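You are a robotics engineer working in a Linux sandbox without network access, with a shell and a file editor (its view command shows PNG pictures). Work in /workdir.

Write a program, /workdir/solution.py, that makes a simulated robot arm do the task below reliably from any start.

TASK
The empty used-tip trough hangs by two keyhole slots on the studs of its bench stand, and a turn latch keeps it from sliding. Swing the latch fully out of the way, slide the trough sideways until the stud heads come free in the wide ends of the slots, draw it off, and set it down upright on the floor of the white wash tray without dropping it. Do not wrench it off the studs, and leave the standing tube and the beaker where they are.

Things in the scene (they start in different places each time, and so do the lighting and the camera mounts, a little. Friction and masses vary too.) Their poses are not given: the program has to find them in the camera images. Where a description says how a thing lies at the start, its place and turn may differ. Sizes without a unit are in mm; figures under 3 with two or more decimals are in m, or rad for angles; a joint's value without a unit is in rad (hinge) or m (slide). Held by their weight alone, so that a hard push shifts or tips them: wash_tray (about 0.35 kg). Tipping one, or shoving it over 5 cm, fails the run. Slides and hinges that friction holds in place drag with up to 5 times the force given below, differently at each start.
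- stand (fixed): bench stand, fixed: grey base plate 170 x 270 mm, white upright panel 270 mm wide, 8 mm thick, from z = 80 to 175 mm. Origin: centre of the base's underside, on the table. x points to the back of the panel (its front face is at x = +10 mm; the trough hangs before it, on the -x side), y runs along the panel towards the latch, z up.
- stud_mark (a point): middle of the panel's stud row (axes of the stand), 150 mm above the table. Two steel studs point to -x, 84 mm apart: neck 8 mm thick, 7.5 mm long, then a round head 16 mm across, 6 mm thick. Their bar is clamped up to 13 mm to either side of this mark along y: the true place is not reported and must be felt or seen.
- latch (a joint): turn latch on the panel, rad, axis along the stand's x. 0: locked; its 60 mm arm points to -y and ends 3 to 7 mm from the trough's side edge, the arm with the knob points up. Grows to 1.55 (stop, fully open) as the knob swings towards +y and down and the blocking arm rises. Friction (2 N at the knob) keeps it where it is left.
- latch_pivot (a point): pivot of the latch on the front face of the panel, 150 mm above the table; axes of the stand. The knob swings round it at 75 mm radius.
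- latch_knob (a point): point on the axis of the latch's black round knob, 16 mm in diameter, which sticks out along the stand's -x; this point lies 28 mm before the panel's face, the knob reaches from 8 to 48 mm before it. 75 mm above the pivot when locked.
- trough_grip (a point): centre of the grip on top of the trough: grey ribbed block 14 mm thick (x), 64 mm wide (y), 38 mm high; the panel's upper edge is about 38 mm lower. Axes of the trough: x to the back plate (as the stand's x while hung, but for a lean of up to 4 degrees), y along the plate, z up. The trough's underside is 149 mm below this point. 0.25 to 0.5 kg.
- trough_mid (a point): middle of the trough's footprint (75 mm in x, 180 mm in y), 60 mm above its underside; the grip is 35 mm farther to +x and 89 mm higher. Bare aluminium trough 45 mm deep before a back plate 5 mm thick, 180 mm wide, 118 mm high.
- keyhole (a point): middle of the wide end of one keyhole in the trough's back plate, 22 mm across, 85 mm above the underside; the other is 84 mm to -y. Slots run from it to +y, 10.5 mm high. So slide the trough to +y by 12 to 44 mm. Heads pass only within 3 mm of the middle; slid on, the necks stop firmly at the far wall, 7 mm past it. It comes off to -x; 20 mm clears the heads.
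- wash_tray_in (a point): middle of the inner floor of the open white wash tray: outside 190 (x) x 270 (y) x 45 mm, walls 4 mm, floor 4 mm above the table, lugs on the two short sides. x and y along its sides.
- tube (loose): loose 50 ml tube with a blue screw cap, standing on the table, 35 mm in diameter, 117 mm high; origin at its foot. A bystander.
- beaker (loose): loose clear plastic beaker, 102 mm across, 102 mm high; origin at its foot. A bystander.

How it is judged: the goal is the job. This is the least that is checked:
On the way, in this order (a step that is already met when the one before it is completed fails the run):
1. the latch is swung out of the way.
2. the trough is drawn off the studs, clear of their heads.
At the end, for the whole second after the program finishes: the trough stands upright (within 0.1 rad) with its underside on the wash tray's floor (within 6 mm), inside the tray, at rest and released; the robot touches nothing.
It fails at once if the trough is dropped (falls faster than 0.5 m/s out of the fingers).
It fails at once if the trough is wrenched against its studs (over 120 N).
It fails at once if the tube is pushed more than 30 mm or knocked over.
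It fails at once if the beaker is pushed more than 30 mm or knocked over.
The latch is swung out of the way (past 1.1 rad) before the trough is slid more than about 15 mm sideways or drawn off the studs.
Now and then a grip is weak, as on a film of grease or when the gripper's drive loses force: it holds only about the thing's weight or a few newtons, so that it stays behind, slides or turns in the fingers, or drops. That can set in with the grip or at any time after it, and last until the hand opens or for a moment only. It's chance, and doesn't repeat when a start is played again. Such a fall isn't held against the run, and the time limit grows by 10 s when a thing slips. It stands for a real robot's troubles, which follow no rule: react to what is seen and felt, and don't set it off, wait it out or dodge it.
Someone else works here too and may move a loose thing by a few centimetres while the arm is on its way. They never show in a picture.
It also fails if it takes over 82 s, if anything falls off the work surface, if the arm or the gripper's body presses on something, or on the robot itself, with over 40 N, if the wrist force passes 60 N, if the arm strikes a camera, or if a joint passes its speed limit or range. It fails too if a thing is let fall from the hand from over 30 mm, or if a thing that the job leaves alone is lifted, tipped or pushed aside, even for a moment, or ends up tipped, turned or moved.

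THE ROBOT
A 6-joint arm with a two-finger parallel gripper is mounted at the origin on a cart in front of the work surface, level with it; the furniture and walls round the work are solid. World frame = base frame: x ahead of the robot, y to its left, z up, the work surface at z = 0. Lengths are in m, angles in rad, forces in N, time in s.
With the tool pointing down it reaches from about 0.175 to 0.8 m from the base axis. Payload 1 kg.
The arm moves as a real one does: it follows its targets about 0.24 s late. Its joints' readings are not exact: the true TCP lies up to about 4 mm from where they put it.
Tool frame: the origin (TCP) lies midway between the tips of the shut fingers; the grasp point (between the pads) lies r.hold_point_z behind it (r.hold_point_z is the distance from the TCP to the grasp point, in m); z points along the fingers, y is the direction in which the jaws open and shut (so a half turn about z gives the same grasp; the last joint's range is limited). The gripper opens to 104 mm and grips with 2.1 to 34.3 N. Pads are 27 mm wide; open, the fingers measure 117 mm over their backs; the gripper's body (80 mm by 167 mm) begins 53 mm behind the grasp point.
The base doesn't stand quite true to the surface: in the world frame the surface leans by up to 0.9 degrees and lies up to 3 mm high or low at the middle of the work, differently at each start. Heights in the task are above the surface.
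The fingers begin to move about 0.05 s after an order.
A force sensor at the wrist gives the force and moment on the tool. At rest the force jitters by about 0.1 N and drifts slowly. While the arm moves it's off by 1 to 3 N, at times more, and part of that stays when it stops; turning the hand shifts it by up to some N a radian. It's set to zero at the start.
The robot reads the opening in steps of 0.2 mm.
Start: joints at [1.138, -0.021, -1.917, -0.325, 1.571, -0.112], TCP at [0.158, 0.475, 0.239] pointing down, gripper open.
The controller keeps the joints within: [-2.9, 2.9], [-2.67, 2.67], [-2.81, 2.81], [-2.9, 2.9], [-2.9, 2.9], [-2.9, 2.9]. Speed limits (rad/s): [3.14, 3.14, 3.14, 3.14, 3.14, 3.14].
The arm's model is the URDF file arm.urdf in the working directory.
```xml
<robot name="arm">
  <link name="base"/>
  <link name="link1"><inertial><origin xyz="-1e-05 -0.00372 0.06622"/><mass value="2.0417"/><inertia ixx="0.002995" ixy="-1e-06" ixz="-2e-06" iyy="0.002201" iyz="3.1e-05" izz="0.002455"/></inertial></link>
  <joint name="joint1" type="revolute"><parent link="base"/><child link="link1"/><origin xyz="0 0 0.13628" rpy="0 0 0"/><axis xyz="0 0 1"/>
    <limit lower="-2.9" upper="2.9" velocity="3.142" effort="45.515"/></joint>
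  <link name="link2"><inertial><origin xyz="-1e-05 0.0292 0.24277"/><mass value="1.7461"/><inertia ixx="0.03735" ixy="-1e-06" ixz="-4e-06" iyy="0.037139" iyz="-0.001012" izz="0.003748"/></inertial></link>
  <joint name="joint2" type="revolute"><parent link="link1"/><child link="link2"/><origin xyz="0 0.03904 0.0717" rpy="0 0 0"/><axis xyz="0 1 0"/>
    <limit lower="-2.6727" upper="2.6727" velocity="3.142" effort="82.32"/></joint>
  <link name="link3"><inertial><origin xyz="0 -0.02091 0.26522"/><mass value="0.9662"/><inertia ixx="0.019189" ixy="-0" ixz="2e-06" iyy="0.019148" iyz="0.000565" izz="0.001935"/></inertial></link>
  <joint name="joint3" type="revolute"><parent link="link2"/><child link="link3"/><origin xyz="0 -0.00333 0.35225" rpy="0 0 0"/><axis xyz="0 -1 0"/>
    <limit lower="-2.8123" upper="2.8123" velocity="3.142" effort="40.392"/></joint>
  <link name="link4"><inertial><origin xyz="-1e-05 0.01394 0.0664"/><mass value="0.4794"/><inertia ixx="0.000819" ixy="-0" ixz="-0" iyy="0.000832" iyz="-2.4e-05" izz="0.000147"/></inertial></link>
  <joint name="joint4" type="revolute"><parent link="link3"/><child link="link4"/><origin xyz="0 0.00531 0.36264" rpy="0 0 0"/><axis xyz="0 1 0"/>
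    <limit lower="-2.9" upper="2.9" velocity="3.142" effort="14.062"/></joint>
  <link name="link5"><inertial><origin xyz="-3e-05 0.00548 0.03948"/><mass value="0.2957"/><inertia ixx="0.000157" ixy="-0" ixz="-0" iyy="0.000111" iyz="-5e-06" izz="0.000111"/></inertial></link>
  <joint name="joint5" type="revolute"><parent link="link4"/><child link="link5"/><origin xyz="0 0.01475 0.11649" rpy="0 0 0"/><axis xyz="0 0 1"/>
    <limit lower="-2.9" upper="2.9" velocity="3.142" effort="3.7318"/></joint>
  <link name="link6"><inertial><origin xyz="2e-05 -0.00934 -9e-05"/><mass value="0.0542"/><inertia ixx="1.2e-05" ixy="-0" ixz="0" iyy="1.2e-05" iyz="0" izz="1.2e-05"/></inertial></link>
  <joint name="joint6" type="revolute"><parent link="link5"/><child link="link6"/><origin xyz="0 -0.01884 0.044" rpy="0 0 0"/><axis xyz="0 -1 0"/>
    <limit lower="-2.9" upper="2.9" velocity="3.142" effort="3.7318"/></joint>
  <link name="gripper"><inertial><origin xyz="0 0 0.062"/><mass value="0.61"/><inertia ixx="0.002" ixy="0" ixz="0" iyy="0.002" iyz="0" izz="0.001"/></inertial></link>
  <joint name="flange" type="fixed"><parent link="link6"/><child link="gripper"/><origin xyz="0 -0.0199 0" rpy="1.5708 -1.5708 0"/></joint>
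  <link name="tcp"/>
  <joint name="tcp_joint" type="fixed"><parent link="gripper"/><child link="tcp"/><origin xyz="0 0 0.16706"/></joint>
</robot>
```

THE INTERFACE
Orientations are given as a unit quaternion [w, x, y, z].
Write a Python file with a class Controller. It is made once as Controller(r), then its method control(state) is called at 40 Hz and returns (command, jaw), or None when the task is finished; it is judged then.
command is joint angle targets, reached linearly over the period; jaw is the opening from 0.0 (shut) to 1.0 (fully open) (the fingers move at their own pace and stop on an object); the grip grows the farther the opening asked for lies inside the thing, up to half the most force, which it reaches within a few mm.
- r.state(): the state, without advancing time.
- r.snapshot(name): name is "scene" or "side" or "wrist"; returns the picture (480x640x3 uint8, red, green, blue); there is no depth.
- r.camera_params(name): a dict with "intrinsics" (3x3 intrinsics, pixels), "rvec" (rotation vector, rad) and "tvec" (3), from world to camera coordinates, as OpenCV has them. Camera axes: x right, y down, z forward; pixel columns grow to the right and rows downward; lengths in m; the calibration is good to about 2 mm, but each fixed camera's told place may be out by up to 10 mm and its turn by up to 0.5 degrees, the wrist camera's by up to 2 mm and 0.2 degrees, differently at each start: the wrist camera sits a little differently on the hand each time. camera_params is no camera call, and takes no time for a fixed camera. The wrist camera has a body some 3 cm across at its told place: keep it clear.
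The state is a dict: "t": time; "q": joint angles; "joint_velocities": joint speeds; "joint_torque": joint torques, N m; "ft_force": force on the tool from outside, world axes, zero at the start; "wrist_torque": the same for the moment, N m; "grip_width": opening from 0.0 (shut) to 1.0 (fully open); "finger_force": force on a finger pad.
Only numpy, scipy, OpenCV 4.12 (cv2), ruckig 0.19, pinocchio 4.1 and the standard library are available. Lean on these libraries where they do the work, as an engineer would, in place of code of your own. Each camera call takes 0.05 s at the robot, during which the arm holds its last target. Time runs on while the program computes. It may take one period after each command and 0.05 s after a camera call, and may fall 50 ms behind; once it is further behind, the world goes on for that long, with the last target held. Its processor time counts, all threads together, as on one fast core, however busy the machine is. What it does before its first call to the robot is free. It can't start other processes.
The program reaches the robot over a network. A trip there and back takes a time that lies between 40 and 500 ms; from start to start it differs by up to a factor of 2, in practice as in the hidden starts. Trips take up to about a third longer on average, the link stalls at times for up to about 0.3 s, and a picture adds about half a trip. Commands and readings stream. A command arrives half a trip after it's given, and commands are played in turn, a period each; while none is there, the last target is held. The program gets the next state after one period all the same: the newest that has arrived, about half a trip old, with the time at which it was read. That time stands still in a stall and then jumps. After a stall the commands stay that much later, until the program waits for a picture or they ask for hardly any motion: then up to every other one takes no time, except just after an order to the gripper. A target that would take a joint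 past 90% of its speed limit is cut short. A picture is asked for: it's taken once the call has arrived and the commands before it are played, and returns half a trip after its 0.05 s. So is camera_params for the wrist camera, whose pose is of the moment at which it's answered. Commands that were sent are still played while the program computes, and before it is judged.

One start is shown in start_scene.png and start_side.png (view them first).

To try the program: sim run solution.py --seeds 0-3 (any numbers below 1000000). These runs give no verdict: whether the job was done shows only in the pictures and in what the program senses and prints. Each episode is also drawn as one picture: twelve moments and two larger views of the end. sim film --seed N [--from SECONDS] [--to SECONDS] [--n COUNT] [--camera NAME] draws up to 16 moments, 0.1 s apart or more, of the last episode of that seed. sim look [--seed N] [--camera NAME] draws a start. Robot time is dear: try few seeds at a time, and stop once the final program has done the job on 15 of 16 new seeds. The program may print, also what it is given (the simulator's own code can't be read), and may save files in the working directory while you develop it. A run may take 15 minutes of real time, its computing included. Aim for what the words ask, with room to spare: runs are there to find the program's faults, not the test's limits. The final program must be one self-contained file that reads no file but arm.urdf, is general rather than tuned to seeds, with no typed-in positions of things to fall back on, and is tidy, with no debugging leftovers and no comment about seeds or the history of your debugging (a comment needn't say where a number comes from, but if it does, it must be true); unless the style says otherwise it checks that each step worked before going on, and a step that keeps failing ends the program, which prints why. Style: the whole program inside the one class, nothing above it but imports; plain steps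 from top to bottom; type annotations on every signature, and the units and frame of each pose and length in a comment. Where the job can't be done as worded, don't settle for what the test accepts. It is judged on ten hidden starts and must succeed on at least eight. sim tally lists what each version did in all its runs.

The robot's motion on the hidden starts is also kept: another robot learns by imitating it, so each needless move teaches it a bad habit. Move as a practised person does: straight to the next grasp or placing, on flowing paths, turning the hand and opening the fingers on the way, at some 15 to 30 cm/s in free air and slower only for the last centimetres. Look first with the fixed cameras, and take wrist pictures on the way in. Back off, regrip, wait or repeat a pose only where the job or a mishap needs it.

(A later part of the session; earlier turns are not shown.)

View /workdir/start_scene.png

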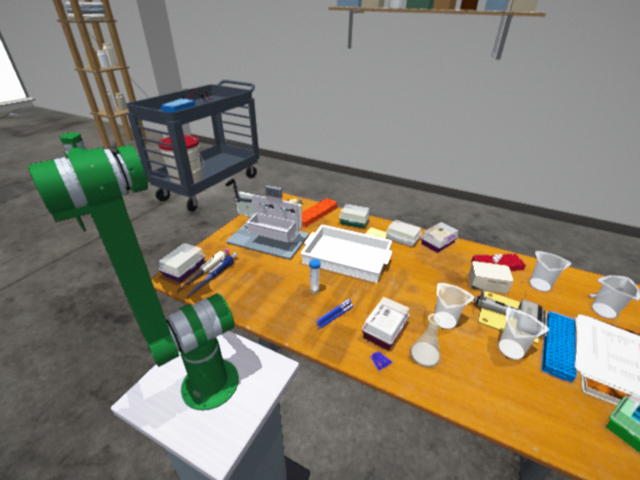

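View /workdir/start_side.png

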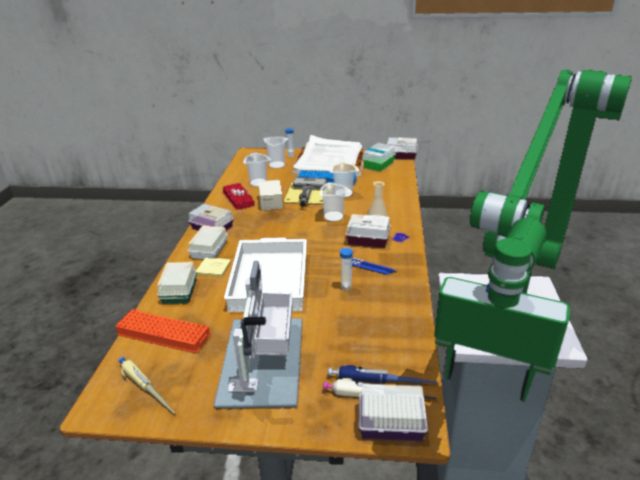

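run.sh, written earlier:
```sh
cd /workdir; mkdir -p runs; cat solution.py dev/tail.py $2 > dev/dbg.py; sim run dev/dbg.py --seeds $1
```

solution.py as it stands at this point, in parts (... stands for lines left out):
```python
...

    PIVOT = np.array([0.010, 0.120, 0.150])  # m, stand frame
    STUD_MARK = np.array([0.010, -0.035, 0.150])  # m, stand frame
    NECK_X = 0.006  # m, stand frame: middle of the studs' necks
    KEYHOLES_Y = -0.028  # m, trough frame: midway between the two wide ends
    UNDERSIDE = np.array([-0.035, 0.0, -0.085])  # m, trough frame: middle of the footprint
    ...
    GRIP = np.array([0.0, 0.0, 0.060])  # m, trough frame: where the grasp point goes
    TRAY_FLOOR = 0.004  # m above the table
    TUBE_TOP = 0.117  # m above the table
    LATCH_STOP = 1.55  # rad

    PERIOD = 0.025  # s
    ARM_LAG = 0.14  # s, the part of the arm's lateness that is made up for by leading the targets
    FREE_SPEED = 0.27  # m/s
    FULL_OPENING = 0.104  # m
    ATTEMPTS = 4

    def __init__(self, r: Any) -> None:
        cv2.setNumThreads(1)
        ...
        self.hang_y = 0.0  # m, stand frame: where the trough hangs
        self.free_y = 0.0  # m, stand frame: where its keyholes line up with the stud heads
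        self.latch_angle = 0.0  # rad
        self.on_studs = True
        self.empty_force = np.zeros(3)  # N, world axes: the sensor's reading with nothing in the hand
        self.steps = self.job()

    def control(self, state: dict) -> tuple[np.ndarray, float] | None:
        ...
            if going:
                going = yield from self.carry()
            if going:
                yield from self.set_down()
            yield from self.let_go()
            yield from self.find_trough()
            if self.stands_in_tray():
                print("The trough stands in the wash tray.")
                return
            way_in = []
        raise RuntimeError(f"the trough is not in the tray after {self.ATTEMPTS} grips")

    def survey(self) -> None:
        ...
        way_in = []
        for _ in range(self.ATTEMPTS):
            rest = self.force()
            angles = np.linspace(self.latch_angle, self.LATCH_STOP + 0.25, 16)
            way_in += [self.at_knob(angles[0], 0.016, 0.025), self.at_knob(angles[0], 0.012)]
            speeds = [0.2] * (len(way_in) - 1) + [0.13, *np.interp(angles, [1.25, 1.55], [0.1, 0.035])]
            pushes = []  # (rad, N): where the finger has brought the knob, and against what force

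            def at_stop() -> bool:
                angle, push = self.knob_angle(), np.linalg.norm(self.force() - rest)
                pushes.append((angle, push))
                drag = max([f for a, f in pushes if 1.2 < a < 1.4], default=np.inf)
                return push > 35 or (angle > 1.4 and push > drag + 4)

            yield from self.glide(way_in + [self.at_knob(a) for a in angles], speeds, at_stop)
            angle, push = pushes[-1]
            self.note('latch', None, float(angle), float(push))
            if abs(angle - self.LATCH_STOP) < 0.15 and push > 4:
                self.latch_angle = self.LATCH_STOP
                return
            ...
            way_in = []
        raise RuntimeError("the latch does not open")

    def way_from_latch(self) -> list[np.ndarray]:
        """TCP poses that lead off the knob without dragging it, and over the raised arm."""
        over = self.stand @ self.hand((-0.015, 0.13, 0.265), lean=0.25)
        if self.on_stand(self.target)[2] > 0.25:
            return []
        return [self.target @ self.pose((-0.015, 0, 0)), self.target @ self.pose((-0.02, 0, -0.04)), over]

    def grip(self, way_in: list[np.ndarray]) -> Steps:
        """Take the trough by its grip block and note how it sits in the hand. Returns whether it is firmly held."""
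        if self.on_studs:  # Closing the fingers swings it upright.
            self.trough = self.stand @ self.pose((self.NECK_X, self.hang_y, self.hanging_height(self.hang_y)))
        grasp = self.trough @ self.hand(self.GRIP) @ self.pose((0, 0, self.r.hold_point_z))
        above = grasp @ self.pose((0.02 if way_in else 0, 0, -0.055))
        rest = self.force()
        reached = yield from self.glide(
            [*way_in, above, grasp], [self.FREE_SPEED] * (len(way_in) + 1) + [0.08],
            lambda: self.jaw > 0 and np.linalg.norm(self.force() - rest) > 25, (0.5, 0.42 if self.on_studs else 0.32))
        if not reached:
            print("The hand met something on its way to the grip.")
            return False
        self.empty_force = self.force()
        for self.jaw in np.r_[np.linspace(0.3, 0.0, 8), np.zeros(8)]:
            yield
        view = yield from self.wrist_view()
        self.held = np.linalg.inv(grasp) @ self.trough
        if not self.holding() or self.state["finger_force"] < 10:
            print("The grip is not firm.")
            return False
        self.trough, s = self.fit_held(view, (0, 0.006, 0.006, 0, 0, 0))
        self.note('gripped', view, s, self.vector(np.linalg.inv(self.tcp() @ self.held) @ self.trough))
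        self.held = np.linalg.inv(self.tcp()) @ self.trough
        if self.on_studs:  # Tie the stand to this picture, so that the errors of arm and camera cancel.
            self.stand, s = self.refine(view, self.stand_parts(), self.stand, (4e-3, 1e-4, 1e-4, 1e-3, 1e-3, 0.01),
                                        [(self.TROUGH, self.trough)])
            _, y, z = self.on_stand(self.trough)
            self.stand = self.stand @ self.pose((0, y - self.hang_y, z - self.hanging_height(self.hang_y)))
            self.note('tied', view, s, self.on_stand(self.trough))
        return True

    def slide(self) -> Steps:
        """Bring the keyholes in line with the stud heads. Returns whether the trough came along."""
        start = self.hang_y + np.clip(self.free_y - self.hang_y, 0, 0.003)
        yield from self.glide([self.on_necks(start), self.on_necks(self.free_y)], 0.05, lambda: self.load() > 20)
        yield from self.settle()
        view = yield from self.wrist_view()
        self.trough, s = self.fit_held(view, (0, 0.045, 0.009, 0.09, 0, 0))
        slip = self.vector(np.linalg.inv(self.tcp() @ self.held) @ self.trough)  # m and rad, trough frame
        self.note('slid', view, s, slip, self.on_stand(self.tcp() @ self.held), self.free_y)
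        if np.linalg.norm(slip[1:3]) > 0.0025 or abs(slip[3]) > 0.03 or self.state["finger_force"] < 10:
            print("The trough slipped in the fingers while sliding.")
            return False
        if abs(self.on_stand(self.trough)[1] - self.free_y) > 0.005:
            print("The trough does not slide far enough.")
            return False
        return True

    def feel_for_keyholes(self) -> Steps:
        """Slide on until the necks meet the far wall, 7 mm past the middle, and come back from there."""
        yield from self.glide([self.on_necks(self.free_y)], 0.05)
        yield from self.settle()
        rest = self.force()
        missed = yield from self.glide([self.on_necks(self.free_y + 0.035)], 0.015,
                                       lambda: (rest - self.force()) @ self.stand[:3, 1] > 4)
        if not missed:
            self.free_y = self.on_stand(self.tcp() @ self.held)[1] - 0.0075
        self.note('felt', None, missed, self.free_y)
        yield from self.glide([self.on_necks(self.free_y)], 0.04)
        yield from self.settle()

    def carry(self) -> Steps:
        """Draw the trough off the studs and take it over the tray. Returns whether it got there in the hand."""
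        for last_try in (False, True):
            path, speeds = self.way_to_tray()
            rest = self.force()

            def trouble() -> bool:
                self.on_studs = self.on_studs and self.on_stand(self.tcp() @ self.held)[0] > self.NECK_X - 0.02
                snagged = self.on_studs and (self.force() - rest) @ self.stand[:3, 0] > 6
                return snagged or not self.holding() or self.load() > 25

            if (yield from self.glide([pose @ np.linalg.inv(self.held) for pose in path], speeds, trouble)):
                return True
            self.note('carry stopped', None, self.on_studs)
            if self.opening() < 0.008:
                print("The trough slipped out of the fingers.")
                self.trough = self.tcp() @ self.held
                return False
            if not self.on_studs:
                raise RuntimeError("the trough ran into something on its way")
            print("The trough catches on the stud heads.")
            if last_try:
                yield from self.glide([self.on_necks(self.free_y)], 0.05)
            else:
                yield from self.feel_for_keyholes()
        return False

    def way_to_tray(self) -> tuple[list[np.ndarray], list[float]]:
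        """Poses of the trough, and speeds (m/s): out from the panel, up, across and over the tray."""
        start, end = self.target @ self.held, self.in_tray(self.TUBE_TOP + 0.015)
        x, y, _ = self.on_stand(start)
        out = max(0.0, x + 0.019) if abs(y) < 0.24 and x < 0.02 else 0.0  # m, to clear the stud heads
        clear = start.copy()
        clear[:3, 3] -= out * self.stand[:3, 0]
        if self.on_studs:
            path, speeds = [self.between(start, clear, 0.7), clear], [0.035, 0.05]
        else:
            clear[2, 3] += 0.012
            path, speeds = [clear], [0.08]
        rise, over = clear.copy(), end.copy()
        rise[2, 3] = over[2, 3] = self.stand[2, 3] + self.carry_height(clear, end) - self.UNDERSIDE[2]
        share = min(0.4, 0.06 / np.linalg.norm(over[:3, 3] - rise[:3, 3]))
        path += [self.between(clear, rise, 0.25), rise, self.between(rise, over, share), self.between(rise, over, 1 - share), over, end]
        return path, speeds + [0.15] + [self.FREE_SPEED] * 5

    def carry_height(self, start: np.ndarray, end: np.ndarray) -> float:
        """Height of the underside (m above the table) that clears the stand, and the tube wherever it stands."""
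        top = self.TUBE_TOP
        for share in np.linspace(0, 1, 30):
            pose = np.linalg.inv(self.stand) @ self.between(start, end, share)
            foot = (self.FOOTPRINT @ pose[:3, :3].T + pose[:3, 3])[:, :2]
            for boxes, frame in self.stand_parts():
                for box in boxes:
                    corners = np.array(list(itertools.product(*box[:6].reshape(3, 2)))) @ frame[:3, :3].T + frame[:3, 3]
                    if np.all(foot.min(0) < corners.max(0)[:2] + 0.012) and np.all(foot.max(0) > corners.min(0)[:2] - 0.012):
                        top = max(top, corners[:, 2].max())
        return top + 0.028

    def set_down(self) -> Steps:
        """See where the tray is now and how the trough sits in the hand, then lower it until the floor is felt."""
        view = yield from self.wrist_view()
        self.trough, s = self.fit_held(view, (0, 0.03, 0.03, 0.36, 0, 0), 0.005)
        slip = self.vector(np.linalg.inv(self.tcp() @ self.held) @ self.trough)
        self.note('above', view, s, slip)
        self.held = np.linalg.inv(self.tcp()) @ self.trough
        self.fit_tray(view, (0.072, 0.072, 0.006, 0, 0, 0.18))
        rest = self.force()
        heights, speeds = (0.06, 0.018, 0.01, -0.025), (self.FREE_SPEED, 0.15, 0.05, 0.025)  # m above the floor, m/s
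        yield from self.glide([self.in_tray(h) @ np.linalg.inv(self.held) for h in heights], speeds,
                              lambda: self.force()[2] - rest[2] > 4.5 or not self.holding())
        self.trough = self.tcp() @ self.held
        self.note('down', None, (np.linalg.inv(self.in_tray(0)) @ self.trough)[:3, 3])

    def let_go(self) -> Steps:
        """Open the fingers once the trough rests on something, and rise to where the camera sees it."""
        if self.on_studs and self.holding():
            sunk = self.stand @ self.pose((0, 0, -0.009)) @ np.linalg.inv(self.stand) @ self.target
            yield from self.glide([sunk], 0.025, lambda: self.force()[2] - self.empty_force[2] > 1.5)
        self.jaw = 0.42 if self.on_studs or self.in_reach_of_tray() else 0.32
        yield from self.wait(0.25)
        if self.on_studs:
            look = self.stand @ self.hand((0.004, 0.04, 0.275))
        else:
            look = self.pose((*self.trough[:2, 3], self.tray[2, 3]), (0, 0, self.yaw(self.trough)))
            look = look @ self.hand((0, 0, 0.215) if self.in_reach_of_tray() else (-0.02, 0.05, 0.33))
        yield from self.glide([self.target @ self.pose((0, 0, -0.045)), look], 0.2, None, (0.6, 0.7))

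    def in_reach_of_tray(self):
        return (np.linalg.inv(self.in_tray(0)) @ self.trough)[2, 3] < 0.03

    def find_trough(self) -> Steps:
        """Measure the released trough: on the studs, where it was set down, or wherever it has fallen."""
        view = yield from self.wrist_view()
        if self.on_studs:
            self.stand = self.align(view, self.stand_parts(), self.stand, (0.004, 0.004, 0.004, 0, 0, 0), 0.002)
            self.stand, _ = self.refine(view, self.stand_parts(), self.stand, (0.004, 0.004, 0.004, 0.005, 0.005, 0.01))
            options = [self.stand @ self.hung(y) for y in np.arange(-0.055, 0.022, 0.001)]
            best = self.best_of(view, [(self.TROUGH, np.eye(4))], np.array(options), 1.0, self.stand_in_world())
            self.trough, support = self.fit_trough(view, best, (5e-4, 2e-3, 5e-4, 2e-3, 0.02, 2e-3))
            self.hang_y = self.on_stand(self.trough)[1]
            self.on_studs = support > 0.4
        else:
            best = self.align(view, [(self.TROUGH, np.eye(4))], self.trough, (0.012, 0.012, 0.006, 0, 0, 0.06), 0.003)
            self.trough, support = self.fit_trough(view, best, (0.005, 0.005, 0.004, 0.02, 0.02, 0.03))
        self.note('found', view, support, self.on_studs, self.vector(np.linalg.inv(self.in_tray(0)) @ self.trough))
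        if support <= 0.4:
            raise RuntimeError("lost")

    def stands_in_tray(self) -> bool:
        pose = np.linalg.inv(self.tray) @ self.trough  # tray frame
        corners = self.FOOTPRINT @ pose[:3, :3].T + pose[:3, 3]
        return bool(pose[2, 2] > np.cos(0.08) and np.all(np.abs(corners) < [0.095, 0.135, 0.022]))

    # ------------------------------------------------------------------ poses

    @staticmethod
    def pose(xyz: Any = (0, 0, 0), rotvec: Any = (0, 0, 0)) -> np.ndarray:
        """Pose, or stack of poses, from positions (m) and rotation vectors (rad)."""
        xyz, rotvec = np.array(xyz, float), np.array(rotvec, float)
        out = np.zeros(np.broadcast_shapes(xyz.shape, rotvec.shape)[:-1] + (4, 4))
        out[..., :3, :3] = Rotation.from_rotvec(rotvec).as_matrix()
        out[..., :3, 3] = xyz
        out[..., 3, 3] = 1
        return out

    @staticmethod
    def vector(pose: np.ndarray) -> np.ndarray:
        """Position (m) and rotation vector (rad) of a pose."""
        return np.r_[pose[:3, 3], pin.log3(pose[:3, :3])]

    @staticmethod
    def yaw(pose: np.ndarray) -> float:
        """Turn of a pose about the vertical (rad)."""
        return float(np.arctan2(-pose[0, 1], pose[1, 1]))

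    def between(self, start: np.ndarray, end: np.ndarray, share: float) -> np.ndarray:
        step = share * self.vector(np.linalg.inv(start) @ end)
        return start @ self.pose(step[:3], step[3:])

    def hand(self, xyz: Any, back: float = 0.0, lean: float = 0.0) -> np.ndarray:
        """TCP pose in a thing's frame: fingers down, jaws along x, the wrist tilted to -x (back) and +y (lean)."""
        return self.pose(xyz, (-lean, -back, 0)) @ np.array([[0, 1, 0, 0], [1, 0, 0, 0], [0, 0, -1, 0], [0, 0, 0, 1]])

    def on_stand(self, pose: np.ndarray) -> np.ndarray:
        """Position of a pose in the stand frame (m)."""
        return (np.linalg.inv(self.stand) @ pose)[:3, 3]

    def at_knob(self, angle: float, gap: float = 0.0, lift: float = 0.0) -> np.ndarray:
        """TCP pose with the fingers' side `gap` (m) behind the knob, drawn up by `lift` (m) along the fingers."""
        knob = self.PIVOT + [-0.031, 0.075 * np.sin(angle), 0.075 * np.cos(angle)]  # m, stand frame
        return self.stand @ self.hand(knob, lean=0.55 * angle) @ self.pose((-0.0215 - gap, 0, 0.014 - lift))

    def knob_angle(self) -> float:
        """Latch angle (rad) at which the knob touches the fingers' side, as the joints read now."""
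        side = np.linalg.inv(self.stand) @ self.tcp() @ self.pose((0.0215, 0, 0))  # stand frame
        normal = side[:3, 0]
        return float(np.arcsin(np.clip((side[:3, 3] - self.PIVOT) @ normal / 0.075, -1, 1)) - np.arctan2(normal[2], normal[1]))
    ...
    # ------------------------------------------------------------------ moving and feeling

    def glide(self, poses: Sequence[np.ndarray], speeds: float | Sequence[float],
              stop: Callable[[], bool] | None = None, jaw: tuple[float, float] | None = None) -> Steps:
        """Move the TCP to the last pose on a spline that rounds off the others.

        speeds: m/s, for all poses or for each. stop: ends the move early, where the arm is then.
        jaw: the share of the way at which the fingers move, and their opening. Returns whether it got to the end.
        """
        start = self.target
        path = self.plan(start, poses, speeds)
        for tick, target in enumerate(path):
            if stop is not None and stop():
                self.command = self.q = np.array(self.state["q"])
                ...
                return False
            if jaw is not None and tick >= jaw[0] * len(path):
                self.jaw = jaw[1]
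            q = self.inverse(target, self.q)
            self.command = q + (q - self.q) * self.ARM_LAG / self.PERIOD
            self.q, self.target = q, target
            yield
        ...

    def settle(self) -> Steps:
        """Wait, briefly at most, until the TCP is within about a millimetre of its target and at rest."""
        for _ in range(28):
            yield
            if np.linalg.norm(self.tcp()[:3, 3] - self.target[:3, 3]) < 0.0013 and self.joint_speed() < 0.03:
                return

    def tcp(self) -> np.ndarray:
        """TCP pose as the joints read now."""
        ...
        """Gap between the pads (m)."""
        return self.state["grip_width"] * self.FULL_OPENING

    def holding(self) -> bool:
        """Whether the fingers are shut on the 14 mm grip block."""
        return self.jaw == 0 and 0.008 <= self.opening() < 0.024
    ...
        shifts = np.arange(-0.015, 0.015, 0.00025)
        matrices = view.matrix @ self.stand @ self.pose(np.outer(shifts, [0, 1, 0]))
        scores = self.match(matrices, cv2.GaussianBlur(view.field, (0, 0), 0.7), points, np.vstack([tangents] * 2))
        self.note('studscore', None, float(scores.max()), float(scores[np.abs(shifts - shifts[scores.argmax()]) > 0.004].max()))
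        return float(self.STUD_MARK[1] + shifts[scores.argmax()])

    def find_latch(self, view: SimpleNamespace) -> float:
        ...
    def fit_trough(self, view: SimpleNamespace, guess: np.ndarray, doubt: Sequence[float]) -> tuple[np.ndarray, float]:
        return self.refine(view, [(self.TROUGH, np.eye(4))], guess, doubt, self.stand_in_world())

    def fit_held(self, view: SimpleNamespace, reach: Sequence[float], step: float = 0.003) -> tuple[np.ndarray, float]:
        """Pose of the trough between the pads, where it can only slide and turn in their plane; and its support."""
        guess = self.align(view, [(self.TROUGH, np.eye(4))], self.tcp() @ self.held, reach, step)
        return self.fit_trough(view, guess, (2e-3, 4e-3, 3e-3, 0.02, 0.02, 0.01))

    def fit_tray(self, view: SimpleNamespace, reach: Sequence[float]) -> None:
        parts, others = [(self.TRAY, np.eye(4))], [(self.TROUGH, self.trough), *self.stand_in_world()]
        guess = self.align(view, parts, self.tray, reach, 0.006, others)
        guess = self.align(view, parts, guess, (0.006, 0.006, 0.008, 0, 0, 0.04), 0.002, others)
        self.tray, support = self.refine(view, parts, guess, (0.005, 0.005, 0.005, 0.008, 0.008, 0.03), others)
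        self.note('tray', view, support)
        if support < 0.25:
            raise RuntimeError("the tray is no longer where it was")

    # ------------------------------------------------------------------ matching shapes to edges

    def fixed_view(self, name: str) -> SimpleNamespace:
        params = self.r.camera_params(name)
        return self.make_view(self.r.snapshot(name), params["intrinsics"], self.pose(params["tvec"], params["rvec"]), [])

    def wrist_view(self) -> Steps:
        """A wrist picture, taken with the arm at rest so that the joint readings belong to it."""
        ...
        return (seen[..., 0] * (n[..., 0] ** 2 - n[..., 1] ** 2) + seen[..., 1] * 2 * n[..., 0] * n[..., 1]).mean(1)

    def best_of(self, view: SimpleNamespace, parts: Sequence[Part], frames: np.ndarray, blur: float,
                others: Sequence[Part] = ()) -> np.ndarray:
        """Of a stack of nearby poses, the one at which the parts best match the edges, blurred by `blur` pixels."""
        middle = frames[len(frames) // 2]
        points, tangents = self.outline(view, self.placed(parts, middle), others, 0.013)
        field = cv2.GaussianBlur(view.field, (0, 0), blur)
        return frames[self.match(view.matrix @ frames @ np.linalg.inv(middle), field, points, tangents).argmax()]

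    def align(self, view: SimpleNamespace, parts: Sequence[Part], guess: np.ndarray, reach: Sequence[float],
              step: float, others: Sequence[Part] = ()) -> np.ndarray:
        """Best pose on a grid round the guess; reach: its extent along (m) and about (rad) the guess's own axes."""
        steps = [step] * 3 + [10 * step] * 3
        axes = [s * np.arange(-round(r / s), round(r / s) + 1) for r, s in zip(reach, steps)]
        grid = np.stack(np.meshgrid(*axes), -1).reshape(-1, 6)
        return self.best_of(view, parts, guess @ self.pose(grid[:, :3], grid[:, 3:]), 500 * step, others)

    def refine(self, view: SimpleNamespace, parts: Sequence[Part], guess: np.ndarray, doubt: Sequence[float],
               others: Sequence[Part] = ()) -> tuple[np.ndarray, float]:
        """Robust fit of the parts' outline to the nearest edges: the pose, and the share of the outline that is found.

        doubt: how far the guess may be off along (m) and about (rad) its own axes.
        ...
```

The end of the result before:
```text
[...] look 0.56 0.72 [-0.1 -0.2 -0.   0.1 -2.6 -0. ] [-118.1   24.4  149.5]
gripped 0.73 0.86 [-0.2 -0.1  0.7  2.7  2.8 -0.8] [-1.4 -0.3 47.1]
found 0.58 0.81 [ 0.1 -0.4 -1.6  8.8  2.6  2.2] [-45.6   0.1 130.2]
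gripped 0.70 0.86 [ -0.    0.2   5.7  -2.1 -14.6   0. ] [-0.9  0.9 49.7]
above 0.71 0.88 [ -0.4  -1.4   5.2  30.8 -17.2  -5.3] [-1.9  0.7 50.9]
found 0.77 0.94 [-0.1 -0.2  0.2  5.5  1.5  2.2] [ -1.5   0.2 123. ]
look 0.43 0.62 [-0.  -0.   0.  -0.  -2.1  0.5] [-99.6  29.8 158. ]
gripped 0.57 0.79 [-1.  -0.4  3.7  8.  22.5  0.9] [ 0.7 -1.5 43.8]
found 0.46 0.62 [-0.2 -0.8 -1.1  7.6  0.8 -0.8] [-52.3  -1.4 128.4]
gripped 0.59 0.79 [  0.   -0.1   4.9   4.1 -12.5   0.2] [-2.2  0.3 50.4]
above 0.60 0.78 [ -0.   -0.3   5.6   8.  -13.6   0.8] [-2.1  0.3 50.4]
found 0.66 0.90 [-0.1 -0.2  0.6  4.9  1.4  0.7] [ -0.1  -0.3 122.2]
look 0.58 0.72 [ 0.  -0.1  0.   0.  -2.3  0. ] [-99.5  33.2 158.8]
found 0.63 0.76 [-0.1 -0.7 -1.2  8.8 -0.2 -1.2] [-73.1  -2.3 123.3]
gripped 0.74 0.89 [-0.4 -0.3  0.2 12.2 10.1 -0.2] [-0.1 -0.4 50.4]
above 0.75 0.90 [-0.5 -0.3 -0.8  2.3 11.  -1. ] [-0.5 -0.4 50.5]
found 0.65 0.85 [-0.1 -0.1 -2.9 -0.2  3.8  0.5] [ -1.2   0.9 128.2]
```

```bash
cd /workdir; cat > dev/edit.py <<'E'
import re
s=open('solution.py').read()
def rep(a,b):
    global s
    assert s.count(a)==1,(s.count(a),a)
    s=s.replace(a,b)
def sec(a,b,new):
    global s
    i=s.index(a);j=s.index(b,i);s=s[:i]+new+s[j:]
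sec("    TROUGH = ","    TRAY = ",'''    TROUGH = 1e-3 * np.array([[-2.5, 2.5, -90, 90, -85, 33, 0], [-7, 7, -32, 32, 45, 83, 4.3],
                              [-73.5, -68.5, -80, 80, -41.5, -36.5, 2.5], [-72, -69.5, -80, 80, -85, -41.5, 0],
                              [-69.5, -2.5, -80, -77.5, -85, -40.5, 0], [-69.5, -2.5, 77.5, 80, -85, -40.5, 0],
                              [-5, -2.5, -77.5, 77.5, -85, -40.5, 0], [-69.5, -2.5, -77.5, 77.5, -85, -81.5, 0]])
''')
rep("NECK_X = 0.006  # m, stand frame: middle of the studs' necks","NECK_X = 0.0055  # m, stand frame: where the back plate rides on the studs' necks")
rep("    LATCH_STOP = 1.55  # rad\n","    LATCH_STOP = 1.55  # rad\n    KNOB_OFFSET = 0.024  # m along the tool's x, from the TCP to the axis of a knob that touches the fingers\n")
rep("    ATTEMPTS = 4\n","    FIRM_GRIP = 12.0  # N, least pad force of a sound grip\n    ATTEMPTS = 4\n")
rep("        self.on_studs = True\n","        self.on_studs = True\n        self.fallen = False\n")
sec("            if going:\n                yield from self.set_down()","            if self.stands_in_tray","""            if going:
                yield from self.set_down()
            if not self.fallen:
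                yield from self.let_go()
                self.fallen = not (yield from self.see_trough())
            if self.fallen:
                yield from self.search_trough()
""")
rep("self.LATCH_STOP + 0.25, 16)","self.LATCH_STOP + 0.13, 16)")
rep("[1.25, 1.55], [0.1, 0.035]","[1.2, 1.55], [0.11, 0.03]")
rep("if 1.2 < a < 1.4]","if 1.25 < a < 1.45]")
rep("(angle > 1.4 and push > drag + 4)","(angle > 1.45 and push > drag + 3)")
rep("""            angle, push = pushes[-1]
""","""            for _ in range(12):  # The arm is behind its targets: let it catch up.
                if at_stop():
                    break
                yield
            angle, push = pushes[-1]
""")
rep("if abs(angle - self.LATCH_STOP) < 0.15 and push > 4:","if abs(angle - self.LATCH_STOP) < 0.12 and push > 4:")
rep("(-0.0215 - gap, 0, 0.014 - lift)","(-self.KNOB_OFFSET - gap, 0, 0.014 - lift)")
rep("self.pose((0.0215, 0, 0))","self.pose((self.KNOB_OFFSET, 0, 0))")
sec("    def way_from_latch","    def carry_height",'''    def way_from_latch(self) -> list[np.ndarray]:
        """TCP poses that lead off the knob without dragging it, and over the raised arm."""
        if self.on_stand(self.target)[2] > 0.25:
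            return []
        over = self.stand @ self.hand((-0.015, 0.13, 0.265), lean=0.25)
        return [self.tcp() @ self.pose((-0.015, 0, 0)), self.tcp() @ self.pose((-0.02, 0, -0.04)), over]

    def grip(self, way_in: list[np.ndarray]) -> Steps:
        """Take the trough by its grip block and note how it sits in the hand. Returns whether it is firmly held."""
        if self.on_studs:  # Closing the fingers swings it upright.
            self.trough = self.stand @ self.pose((self.NECK_X, self.hang_y, self.hanging_height(self.hang_y)))
        grasp = self.trough @ self.hand(self.GRIP) @ self.pose((0, 0, self.r.hold_point_z))
        above = grasp @ self.pose((0.02 if way_in else 0, 0, -0.055))
        rest = self.force()
        reached = yield from self.glide(
            [*way_in, above, grasp], [self.FREE_SPEED] * (len(way_in) + 1) + [0.08],
            lambda: self.tcp()[2, 3] < above[2, 3] and not way_in and np.linalg.norm(self.force() - rest) > 8,
            (0.5, self.open_jaw()))
        if not reached:
            print("The hand met something on its way to the grip.")
            return False
        self.held = np.linalg.inv(grasp) @ self.trough
        for _ in range(2):
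            readings = []
            for self.jaw in np.linspace(0.3, 0.0, 8):
                yield
                readings.append(self.force())
            self.empty_force = np.mean(readings, axis=0)
            yield from self.wait(0.2)
            view = yield from self.wrist_view()
            if self.holding() and self.state["finger_force"] > self.FIRM_GRIP:
                break
            print("The grip is not firm.")
            if not self.holding():
                return False
            self.jaw = self.open_jaw()
            yield from self.wait(0.4)
        else:
            return False
        self.trough, s = self.fit_held(view, (0, 0.006, 0, 0, 0, 0))
        self.note('gripped', view, s, self.vector(np.linalg.inv(self.tcp() @ self.held) @ self.trough))
        self.held = np.linalg.inv(self.tcp()) @ self.trough
        if self.on_studs:  # Tie the stand to this picture, so that the errors of arm and camera cancel.
            others = [(self.TROUGH, self.trough)]
            stand = self.align(view, self.stand_parts(), self.stand, (0.005, 0, 0, 0, 0, 0), 0.001, others)
            stand, s = self.refine(view, self.stand_parts(), stand, (3e-3, 2e-3, 2e-3, 1e-3, 1e-3, 0.01), others)
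            x, y, z = (np.linalg.inv(stand) @ self.trough)[:3, 3]
            self.note('tied', None, s, np.array([x, y - self.hang_y, z - self.hanging_height(self.hang_y)]), self.vector(np.linalg.inv(self.stand) @ stand))
            self.stand = stand @ self.pose((x - np.clip(x, 0.005, 0.0075), y - self.hang_y, z - self.hanging_height(self.hang_y)))
        return True

    def slide(self) -> Steps:
        """Bring the keyholes in line with the stud heads. Returns whether the trough came along."""
        # It starts 1.5 mm high, since the arm sags as it takes the weight.
        start = self.on_necks(self.hang_y + np.clip(self.free_y - self.hang_y, 0, 0.003)) @ self.pose((0, 0, -0.0015))
        end = self.on_necks(self.free_y)
        if (yield from self.glide([start, end], 0.045, lambda: self.load() > 25, give=self.stand[:3, 0])):
            self.stand[:3, 3] += (self.target - end)[:3, 3]
        view = yield from self.wrist_view()
        self.trough, s = self.fit_held(view, (0, 0.045, 0.009, 0.09, 0, 0))
        slip = self.vector(np.linalg.inv(self.tcp() @ self.held) @ self.trough)  # m and rad, trough frame
        yield from self.settle()
        self.note('slid', view, s, slip, self.on_stand(self.tcp() @ self.held), self.free_y, self.stand[:3,:3].T @ (self.force() - self.empty_force))
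        if abs(slip[1]) > 0.0025 or abs(slip[2]) > 0.004 or abs(slip[3]) > 0.035 or self.state["finger_force"] < self.FIRM_GRIP:
            print("The trough slipped in the fingers while sliding.")
            return False
        if abs(self.on_stand(self.tcp() @ self.held)[1] - self.free_y) > 0.005:
            print("The trough does not slide far enough.")
            return False
        return True

    def feel_for_keyholes(self) -> Steps:
        """Slide on until the necks meet the far wall, 7 mm past the middle, and come back from there."""
        yield from self.glide([self.on_necks(self.free_y)], 0.05)
        yield from self.settle()
        rest = self.force()
        missed = yield from self.glide([self.on_necks(self.free_y + 0.035)], 0.015,
                                       lambda: (rest - self.force()) @ self.stand[:3, 1] > 4, give=self.stand[:3, 0])
        if not missed:
            self.free_y = self.on_stand(self.tcp() @ self.held)[1] - 0.0075
        self.note('felt', None, missed, self.free_y)
        yield from self.glide([self.on_necks(self.free_y)], 0.04, give=self.stand[:3, 0])
        yield from self.settle()

    def carry(self) -> Steps:
        """Draw the trough off the studs and take it over the tray. Returns whether it got there in the hand."""

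        def trouble() -> bool:
            self.on_studs = self.on_studs and self.on_stand(self.tcp() @ self.held)[0] > self.NECK_X - 0.02
            snagged = self.on_studs and (self.force() - self.empty_force) @ self.stand[:3, 0] > 6
            return snagged or not self.holding() or self.load() > 25

        for last_try in (False, True):
            path, speeds = self.way_to_tray()
            if (yield from self.glide([pose @ np.linalg.inv(self.held) for pose in path], speeds, trouble)):
                return True
            self.note('carry stopped', None, self.on_studs)
            if self.dropped():
                return False
            if not self.on_studs:
                raise RuntimeError("the trough ran into something on its way")
            print("The trough catches on the stud heads.")
            if last_try:
                yield from self.glide([self.on_necks(self.free_y)], 0.05)
            else:
                yield from self.feel_for_keyholes()
        return False

    def dropped(self) -> bool:
        """Whether the trough has slipped out of the shut fingers; if so, notes where."""
        if self.opening() < 0.008:
            print("The trough slipped out of the fingers.")
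            self.trough, self.fallen = self.tcp() @ self.held, True
        return self.fallen

    def way_to_tray(self) -> tuple[list[np.ndarray], list[float]]:
        """Poses of the trough, and speeds (m/s): out from the panel, up, across and over the tray."""
        start, end = self.target @ self.held, self.in_tray(self.TUBE_TOP + 0.015)
        x, y, _ = self.on_stand(start)
        out = max(0.0, x + 0.019) if abs(y) < 0.24 and x < 0.02 else 0.0  # m, to clear the stud heads
        clear = start.copy()
        clear[:3, 3] -= out * self.stand[:3, 0]
        if self.on_studs:
            path, speeds = [self.between(start, clear, 0.7), clear], [0.035, 0.05]
        else:
            clear[2, 3] += 0.012
            path, speeds = [clear], [0.08]
        rise, over = self.pose(clear[:3, 3], (0, 0, self.yaw(clear))), end.copy()
        rise[2, 3] = over[2, 3] = self.stand[2, 3] + self.carry_height(rise, end) - self.UNDERSIDE[2]
        share = 0.06 / max(0.15, np.linalg.norm(over[:3, 3] - rise[:3, 3]))  # of the way across, for each bend
        path += [self.between(clear, rise, 0.25), rise, self.between(rise, over, share), self.between(rise, over, 1 - share), over, end]
        return path, speeds + [0.15] + [self.FREE_SPEED] * 5

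''')
sec("    def set_down","    # ------------------------------------------------------------------ poses",'''    def set_down(self) -> Steps:
        """See where the tray is now and how the trough sits in the hand, then lower it until the floor is felt."""
        for _ in range(self.ATTEMPTS):
            view = yield from self.wrist_view()
            if self.dropped():
                return
            self.trough, s = self.fit_held(view, (0, 0.03, 0.03, 0.36, 0, 0), 0.005)
            self.note('above', None, s, self.vector(np.linalg.inv(self.tcp() @ self.held) @ self.trough))
            self.held = np.linalg.inv(self.tcp()) @ self.trough
            self.fit_tray(view)
            rest = self.force()
            heights, speeds = (0.06, 0.016, 0.008, -0.025), (0.2, 0.13, 0.05, 0.025)  # m above the floor, m/s
            yield from self.glide([self.in_tray(h) @ np.linalg.inv(self.held) for h in heights], speeds,
                                  lambda: self.force()[2] - rest[2] > 4.5 or not self.holding())
            self.trough = self.tcp() @ self.held
            height = (np.linalg.inv(self.in_tray(0)) @ self.trough)[2, 3]
            self.note('down', None, height)
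            if height < 0.012 or self.dropped():
                return
            print("The trough met something above the tray's floor.")
            yield from self.glide([self.in_tray(self.TUBE_TOP + 0.015) @ np.linalg.inv(self.held)], 0.2)
        raise RuntimeError("the trough does not go down to the tray's floor")

    def let_go(self) -> Steps:
        """Open the fingers once the trough rests on something, and rise to where the camera sees it."""
        if self.on_studs and self.holding():
            sink = self.on_stand(self.target @ self.held)[2] - self.hanging_height(self.on_stand(self.trough)[1])
            yield from self.glide([self.target @ self.pose((0, 0, sink + 0.001))], 0.025,
                                  lambda: self.force()[2] - self.empty_force[2] > 1.5)
        self.jaw = self.open_jaw()
        yield from self.wait(0.25)
        look = self.stand @ self.hand((0.004, 0.04, 0.275)) if self.on_studs else self.target @ self.pose((0, 0, -0.08))
        yield from self.glide([self.target @ self.pose((0, 0, -0.045)), look], 0.2, None, (0.6, 0.7))

    def see_trough(self) -> Steps:
        """Measure the released trough, on the studs or where it was set down. Returns whether it is there."""
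        view = yield from self.wrist_view()
        if self.on_studs:
            self.stand = self.align(view, self.stand_parts(), self.stand, (0.004, 0.004, 0.004, 0, 0, 0), 0.002)
            self.stand, _ = self.refine(view, self.stand_parts(), self.stand, (0.004, 0.004, 0.004, 0.005, 0.005, 0.01))
            options = self.stand @ np.array([self.hung(y) for y in np.arange(-0.055, 0.022, 0.001)])
            guess, _ = self.best_of(view, [(self.TROUGH, np.eye(4))], options, 1.0, self.stand_in_world())
            self.trough, support = self.fit_trough(view, guess, (5e-4, 2e-3, 5e-4, 2e-3, 0.02, 2e-3))
            self.hang_y = self.on_stand(self.trough)[1]
        else:
            guess = self.align(view, [(self.TROUGH, np.eye(4))], self.trough, (0.012, 0.012, 0.006, 0, 0, 0.06), 0.003)
            self.trough, support = self.fit_trough(view, guess, (0.005, 0.005, 0.004, 0.02, 0.02, 0.03))
            if support > 0.5 and self.over_tray():
                self.fit_tray(view)
        self.note('found', view, support, self.on_studs, self.vector(np.linalg.inv(self.stand if self.on_studs else self.in_tray(0)) @ self.trough))
        return support > 0.5

    def search_trough(self) -> Steps:
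        """Look from above for a trough that has fallen and stands, more or less tilted, near where it was last."""
        ground = self.pose((*self.trough[:2, 3], self.stand[2, 3]), (0, 0, self.yaw(self.trough)))
        self.jaw = 1.0
        yield from self.glide([self.target @ self.pose((0, 0, -0.03)), ground @ self.hand((-0.03, 0.05, 0.34))], 0.2)
        view = yield from self.wrist_view()
        parts, others = [(self.TROUGH, np.eye(4))], self.stand_in_world()
        shifts = self.pose([(x, y, 0) for x in np.linspace(-0.12, 0.12, 25) for y in np.linspace(-0.15, 0.15, 31)])
        tilts = [(0, 0), (0.13, 0), (-0.13, 0), (0.26, 0), (-0.26, 0), (0, 0.25), (0, -0.25), (0, 0.5), (0, -0.5)]
        guesses = []
        for (roll, pitch), yaw in itertools.product(tilts, np.arange(-0.6, 0.61, 0.12)):
            pose = self.pose(rotvec=(0, 0, yaw)) @ self.pose(rotvec=(roll, pitch, 0))
            pose[2, 3] = 0.005 - (self.FOOTPRINT @ pose[2, :3]).min()  # its lowest corner on the table
            guesses.append(self.best_of(view, parts, ground @ shifts @ pose, 3.5))
        fits = []
        for guess, _ in sorted(guesses, key=lambda found: -found[1])[:8]:
            guess = self.align(view, parts, guess, (0.004, 0.004, 0.008, 0.08, 0.12, 0.04), 0.004, others)
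            for _ in range(2):
                guess, support = self.fit_trough(view, guess, (0.008, 0.008, 0.008, 0.06, 0.06, 0.06))
            fits.append((guess, support))
        self.trough, support = max(fits, key=lambda found: found[1])
        self.note('searched', view, support, np.round([f[1] for f in fits], 2), self.vector(np.linalg.inv(ground) @ self.trough))
        if support < 0.5:
            raise RuntimeError("the fallen trough is not to be seen standing with its grip up")
        x, y, z = self.on_stand(self.trough)
        self.fallen, self.on_studs = False, bool(abs(x - self.NECK_X) < 0.01 and z > 0.13)
        self.hang_y = y
        if self.over_tray():
            self.fit_tray(view)

    def over_tray(self) -> bool:
        """Whether the middle of the trough lies within the tray's outline, or could if the tray has been moved."""
        middle = np.linalg.inv(self.tray) @ self.trough @ np.r_[self.UNDERSIDE, 1]  # m, tray frame
        return bool(np.all(np.abs(middle[:2]) < 0.09))

    def stands_in_tray(self) -> bool:
        pose = np.linalg.inv(self.tray) @ self.trough  # tray frame
        corners = self.FOOTPRINT @ pose[:3, :3].T + pose[:3, 3]
        return bool(pose[2, 2] > np.cos(0.08) and np.all(np.abs(corners) < [0.095, 0.135, 0.022]))

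''')
rep('''jaw: tuple[float, float] | None = None) -> Steps:''','''jaw: tuple[float, float] | None = None,
              give: np.ndarray | None = None) -> Steps:''')
rep('''and their opening. Returns whether it got to the end.
''','''and their opening.
        give: a world direction along which the path gives way to forces. Returns whether it got to the end.
''')
rep('''        start = self.target
        path = self.plan(start, poses, speeds)
''','''        path = self.plan(self.target, poses, speeds)
''')
rep('''            q = self.inverse(target, self.q)
''','''            if give is not None:
                push = (self.force() - self.empty_force) @ give
                path[tick:, :3, 3] += give * 0.0007 * self.PERIOD * (push - np.clip(push, -0.7, 0.7))  # 0.7 mm/s per N
            q = self.inverse(target, self.q)
''')
rep('''        for _ in range(28):
            yield
            if np.linalg.norm(self.tcp()[:3, 3] - self.target[:3, 3]) < 0.0013 and self.joint_speed() < 0.03:
                return
''','''        for _ in range(28):
            if np.linalg.norm(self.tcp()[:3, 3] - self.target[:3, 3]) < 0.0015 and self.joint_speed() < 0.03:
                return
            yield
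''')
rep('''    def holding(self)''','''    def open_jaw(self) -> float:
        """Opening (0 to 1) that clears the grip block; narrower where the panel may be right behind a finger."""
        x, y, _ = self.on_stand(self.trough)
        return 0.3 if not self.on_studs and abs(x) < 0.05 and abs(y) < 0.2 else 0.42

    def holding(self)''')
sec("    def fit_held","    # ------------------------------------------------------------------ matching",'''    def fit_held(self, view: SimpleNamespace, reach: Sequence[float], step: float = 0.003) -> tuple[np.ndarray, float]:
        """Pose of the trough between the pads: as it was, unless it matches clearly better slid or turned within reach."""
        expected, doubt = self.tcp() @ self.held, (2e-3, 3e-3, 1.5e-3, 0.012, 0.02, 0.01)
        unmoved, support = self.fit_trough(view, expected, doubt)
        guess = self.align(view, [(self.TROUGH, np.eye(4))], expected, reach, step)
        moved, moved_support = self.fit_trough(view, guess, doubt)
        return (moved, moved_support) if moved_support > support + 0.04 else (unmoved, support)

    def fit_tray(self, view: SimpleNamespace) -> None:
        """Measure the tray, which may have been moved by some centimetres."""
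        parts, others = [(self.TRAY, np.eye(4))], [(self.TROUGH, self.trough), *self.stand_in_world()]
        guess = self.align(view, parts, self.tray, (0.072, 0.072, 0, 0, 0, 0.18), 0.006, others)
        guess = self.align(view, parts, guess, (0.006, 0.006, 0.008, 0, 0, 0.04), 0.002, others)
        old = self.tray
        self.tray, support = self.refine(view, parts, guess, (0.005, 0.005, 0.005, 0.008, 0.008, 0.03), others)
        self.note('tray', view, support, self.vector(np.linalg.inv(old) @ self.tray))
        if support < 0.3:
            raise RuntimeError("the tray is no longer to be seen near its place")

''')
rep('''others: Sequence[Part] = ()) -> np.ndarray:
        """Of a stack of nearby poses, the one at which the parts best match the edges, blurred by `blur` pixels."""''','''others: Sequence[Part] = ()) -> tuple[np.ndarray, float]:
        """Of a stack of nearby poses, the one at which the parts best match the edges (blurred, in pixels); and its score."""''')
rep('''        return frames[self.match(view.matrix @ frames @ np.linalg.inv(middle), field, points, tangents).argmax()]
''','''        scores = self.match(view.matrix @ frames @ np.linalg.inv(middle), field, points, tangents)
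        return frames[scores.argmax()], float(scores.max())
''')
rep("500 * step, others)","500 * step, others)[0]")
rep("        self.note('studscore', None, float(scores.max()), float(scores[np.abs(shifts - shifts[scores.argmax()]) > 0.004].max()))\n","        self.note('studscore', None, float(scores.max()), float(scores[np.abs(shifts - shifts[scores.argmax()]) > 0.004].max()))\n")
open('solution.py','w').write(s)
E
python3 dev/edit.py && bash dev/run.sh 5-10
```

```text
seed 5: ran (21.56 s, 0.88 s of it while the program computed)
  peaks (forces smoothed over 0.04 s; joint_speed as a share of its limit): {'wrist_N': 16.7, 'joint_speed': 0.42}
  printed:
    0.03 survey 0.4816 0.612
    4.61 studscore 0.2326 0.1261
    4.61 look 0.6571 0.703 -0.0343 -0.006
    8.31 latch 1.5037 9.2584
    11.27 gripped 0.5815 [ 0.0002  0.0008 -0.0003 -0.0088 -0.0132  0.008 ]
    11.27 tied 0.5976 [ 0.0068 -0.0005 -0.0015] [-0.0028 -0.0005  0.0017 -0.     -0.0001  0.0048]
    12.58 slid 0.8913 [-0.0003 -0.0011  0.0006  0.008   0.0238 -0.0077] [ 0.0055 -0.0046  0.1494] -0.006 [ 0.1432 -0.0951 -2.4246]
    17.08 above 0.8859 [-0.0002 -0.0012  0.0006  0.009   0.023  -0.0074]
    17.08 tray 0.5442 [ 0.0032 -0.0067  0.0016 -0.0019 -0.0025 -0.0403]
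    18.71 down 0.0013
    20.12 tray 0.537 [ 0.0001  0.0041  0.0005 -0.0021 -0.0036 -0.0003]
    20.12 found 0.9241 False [ 0.0018 -0.0032  0.002   0.0209  0.0098  0.0022]
    The trough stands in the wash tray.
    saved 8
seed 6: ran (19.4 s, 0.98 s of it while the program computed)
  peaks (forces smoothed over 0.04 s; joint_speed as a share of its limit): {'wrist_N': 13.78, 'joint_speed': 0.42}
  printed:
    0.04 survey 0.4866 0.5465
    3.43 studscore 0.2916 0.1876
    3.43 look 0.6579 0.7298 -0.0339 -0.02
    6.99 latch 1.5391 7.4526
    9.90 gripped 0.8404 [ 0.0001 -0.0009  0.0009  0.0075  0.0041  0.0001]
    9.90 tied 0.8733 [0.0066 0.0006 0.0004] [-0.0011 -0.0004  0.0008 -0.     -0.0002  0.0016]
    11.13 slid 0.8601 [ 0.0001 -0.0001  0.0005  0.0019 -0.0016  0.0006] [ 0.0049 -0.0187  0.1492] -0.02 [-0.3068  0.196  -3.4543]
    14.59 above 0.8617 [ 0.     -0.0002  0.0002  0.0019 -0.002   0.0001]
    14.59 tray 0.6243 [-0.0078  0.0001  0.0081 -0.0006 -0.0035 -0.0473]
    16.41 down -0.0036
    17.96 tray 0.6306 [-0.0001  0.0009 -0.0001  0.001  -0.0047 -0.0011]
    17.96 found 0.8697 False [ 0.0024 -0.0014 -0.0043  0.0037  0.0197  0.004 ]
    The trough stands in the wash tray.
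    saved 5
seed 7: ran (20.41 s, 0.93 s of it while the program computed)
  peaks (forces smoothed over 0.04 s; joint_speed as a share of its limit): {'wrist_N': 17.87, 'joint_speed': 0.39}
  printed:
    0.04 survey 0.5103 0.6064
    4.10 studscore 0.3698 0.2258
    4.10 look 0.6965 0.6824 -0.0363 -0.0137
    7.67 latch 1.5453 7.4205
    10.53 gripped 0.7999 [-0.0011 -0.0008  0.0015  0.0087  0.0047  0.005 ]
    10.53 tied 0.6939 [ 0.0058  0.0007 -0.0004] [-0.0016 -0.0005  0.002  -0.     -0.0003  0.0101]
    11.81 slid 0.8444 [ 0.0002  0.0002  0.0005  0.0035 -0.0033 -0.0018] [ 0.0052 -0.0128  0.1495] -0.0137 [-0.1043 -0.1625 -2.648 ]
    15.88 above 0.8982 [ 0.0002  0.0002  0.0004  0.0029 -0.0042 -0.0022]
    15.88 tray 0.5449 [ 0.0016  0.0014  0.0068 -0.0012  0.0013 -0.0038]
    17.52 down 0.002
    18.96 tray 0.5836 [ 0.      0.      0.0016 -0.0036  0.0036 -0.0014]
    18.96 found 0.8822 False [ 0.0036  0.0016  0.      0.0186 -0.0108  0.0039]
    The trough stands in the wash tray.
    saved 7
seed 8: ran (19.74 s, 0.78 s of it while the program computed)
  peaks (forces smoothed over 0.04 s; joint_speed as a share of its limit): {'wrist_N': 21.05, 'joint_speed': 0.37}; upsets: ['wash_tray was moved 16 mm at 16.1 s']
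  printed:
    0.08 survey 0.4813 0.5745
    3.48 studscore 0.3314 0.2104
    3.48 look 0.7151 0.707 -0.0368 -0.015
    7.25 latch 1.5556 17.523
    10.18 gripped 0.8967 [-0.0008 -0.0005  0.0012 -0.0024 -0.0005 -0.0014]
    10.18 tied 0.8048 [ 0.0063 -0.0003  0.0009] [-0.0015  0.      0.0005  0.     -0.      0.0005]
    11.43 slid 0.9279 [ 0.     -0.      0.0006  0.0005 -0.0019 -0.0001] [ 0.0051 -0.0139  0.1496] -0.015 [ 0.0968 -0.2299 -3.0555]
    15.12 above 0.9169 [-0.0001 -0.     -0.0057  0.0044 -0.0017 -0.0011]
    15.12 tray 0.6084 [-0.004   0.0068  0.0017  0.0001  0.0001 -0.0373]
    16.73 down 0.0006
    18.28 tray 0.6103 [ 0.0094  0.0144  0.0022  0.0002  0.0095 -0.0011]
    18.28 found 0.8904 False [-0.0073 -0.0146 -0.0015  0.0033 -0.0084  0.0042]
    The trough stands in the wash tray.
    saved 6
seed 9: ran (20.47 s, 0.8 s of it while the program computed)
  peaks (forces smoothed over 0.04 s; joint_speed as a share of its limit): {'wrist_N': 10.9, 'joint_speed': 0.39}; upsets: ['wash_tray was moved 22 mm at 16.7 s']
  printed:
    0.03 survey 0.461 0.6021
    3.97 studscore 0.223 0.15
    3.97 look 0.6287 0.7039 -0.035 -0.009
    7.49 latch 1.5515 4.8048
    10.31 gripped 0.8173 [-0.0003  0.0002  0.0003  0.009   0.0152  0.0031]
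    10.31 tied 0.854 [ 0.0064 -0.0007  0.0006] [-0.0023 -0.0004 -0.     -0.      0.      0.0012]
    11.67 slid 0.8193 [ 0.0006 -0.      0.0002  0.004  -0.0099 -0.0019] [ 0.0047 -0.009   0.1491] -0.009 [-0.3055 -0.142  -4.9862]
    15.65 above 0.8416 [ 0.0006 -0.0001  0.0003  0.005  -0.0106 -0.0026]
    15.65 tray 0.3899 [ 0.005  -0.0545  0.0052 -0.0012  0.0005  0.0264]
    17.59 down -0.006
    19.03 tray 0.5502 [-0.0211  0.0247 -0.002  -0.0004 -0.0033  0.0014]
    19.03 found 0.8473 False [ 0.0231 -0.0237 -0.004   0.0071  0.0138  0.0038]
    The trough stands in the wash tray.
    saved 9
seed 10: ran (22.77 s, 0.82 s of it while the program computed)
  peaks (forces smoothed over 0.04 s; joint_speed as a share of its limit): {'wrist_N': 13.43, 'joint_speed': 0.43}
  printed:
    0.06 survey 0.4377 0.5432
    5.10 studscore 0.3115 0.1823
    5.10 look 0.6342 0.6999 -0.0362 -0.0135
    9.22 latch 1.533 12.092
    12.44 gripped 0.783 [-0.0015 -0.0001  0.0004  0.0028  0.002   0.0016]
    12.44 tied 0.6742 [ 0.0067 -0.0007 -0.0005] [-0.0028 -0.0005  0.0004 -0.     -0.     -0.0004]
    13.68 slid 0.8314 [-0.      0.      0.001   0.0078 -0.0034 -0.0016] [ 0.0057 -0.012   0.1496] -0.0135 [-0.0943  0.0646 -3.41  ]
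    18.00 above 0.8537 [-0.      0.0001 -0.0001 -0.0012 -0.0005 -0.0006]
    18.00 tray 0.6291 [-0.0106 -0.0163  0.0065  0.0027 -0.0033  0.0138]
    19.82 down -0.0046
    21.32 tray 0.5831 [-0.      0.0037 -0.0006  0.0011 -0.0035  0.    ]
    21.32 found 0.8635 False [ 0.0016 -0.0036 -0.0034  0.0081  0.0184 -0.0012]
    The trough stands in the wash tray.
    saved 10
seed 5 drawn, picture: /workdir/pics/film_28_5.png
seed 6 drawn, picture: /workdir/pics/film_28_6.png
seed 7 drawn, picture: /workdir/pics/film_28_7.png
seed 8 drawn, picture: /workdir/pics/film_28_8.png
seed 9 drawn, picture: /workdir/pics/film_28_9.png
seed 10 drawn, picture: /workdir/pics/film_28_10.png
6 run
```

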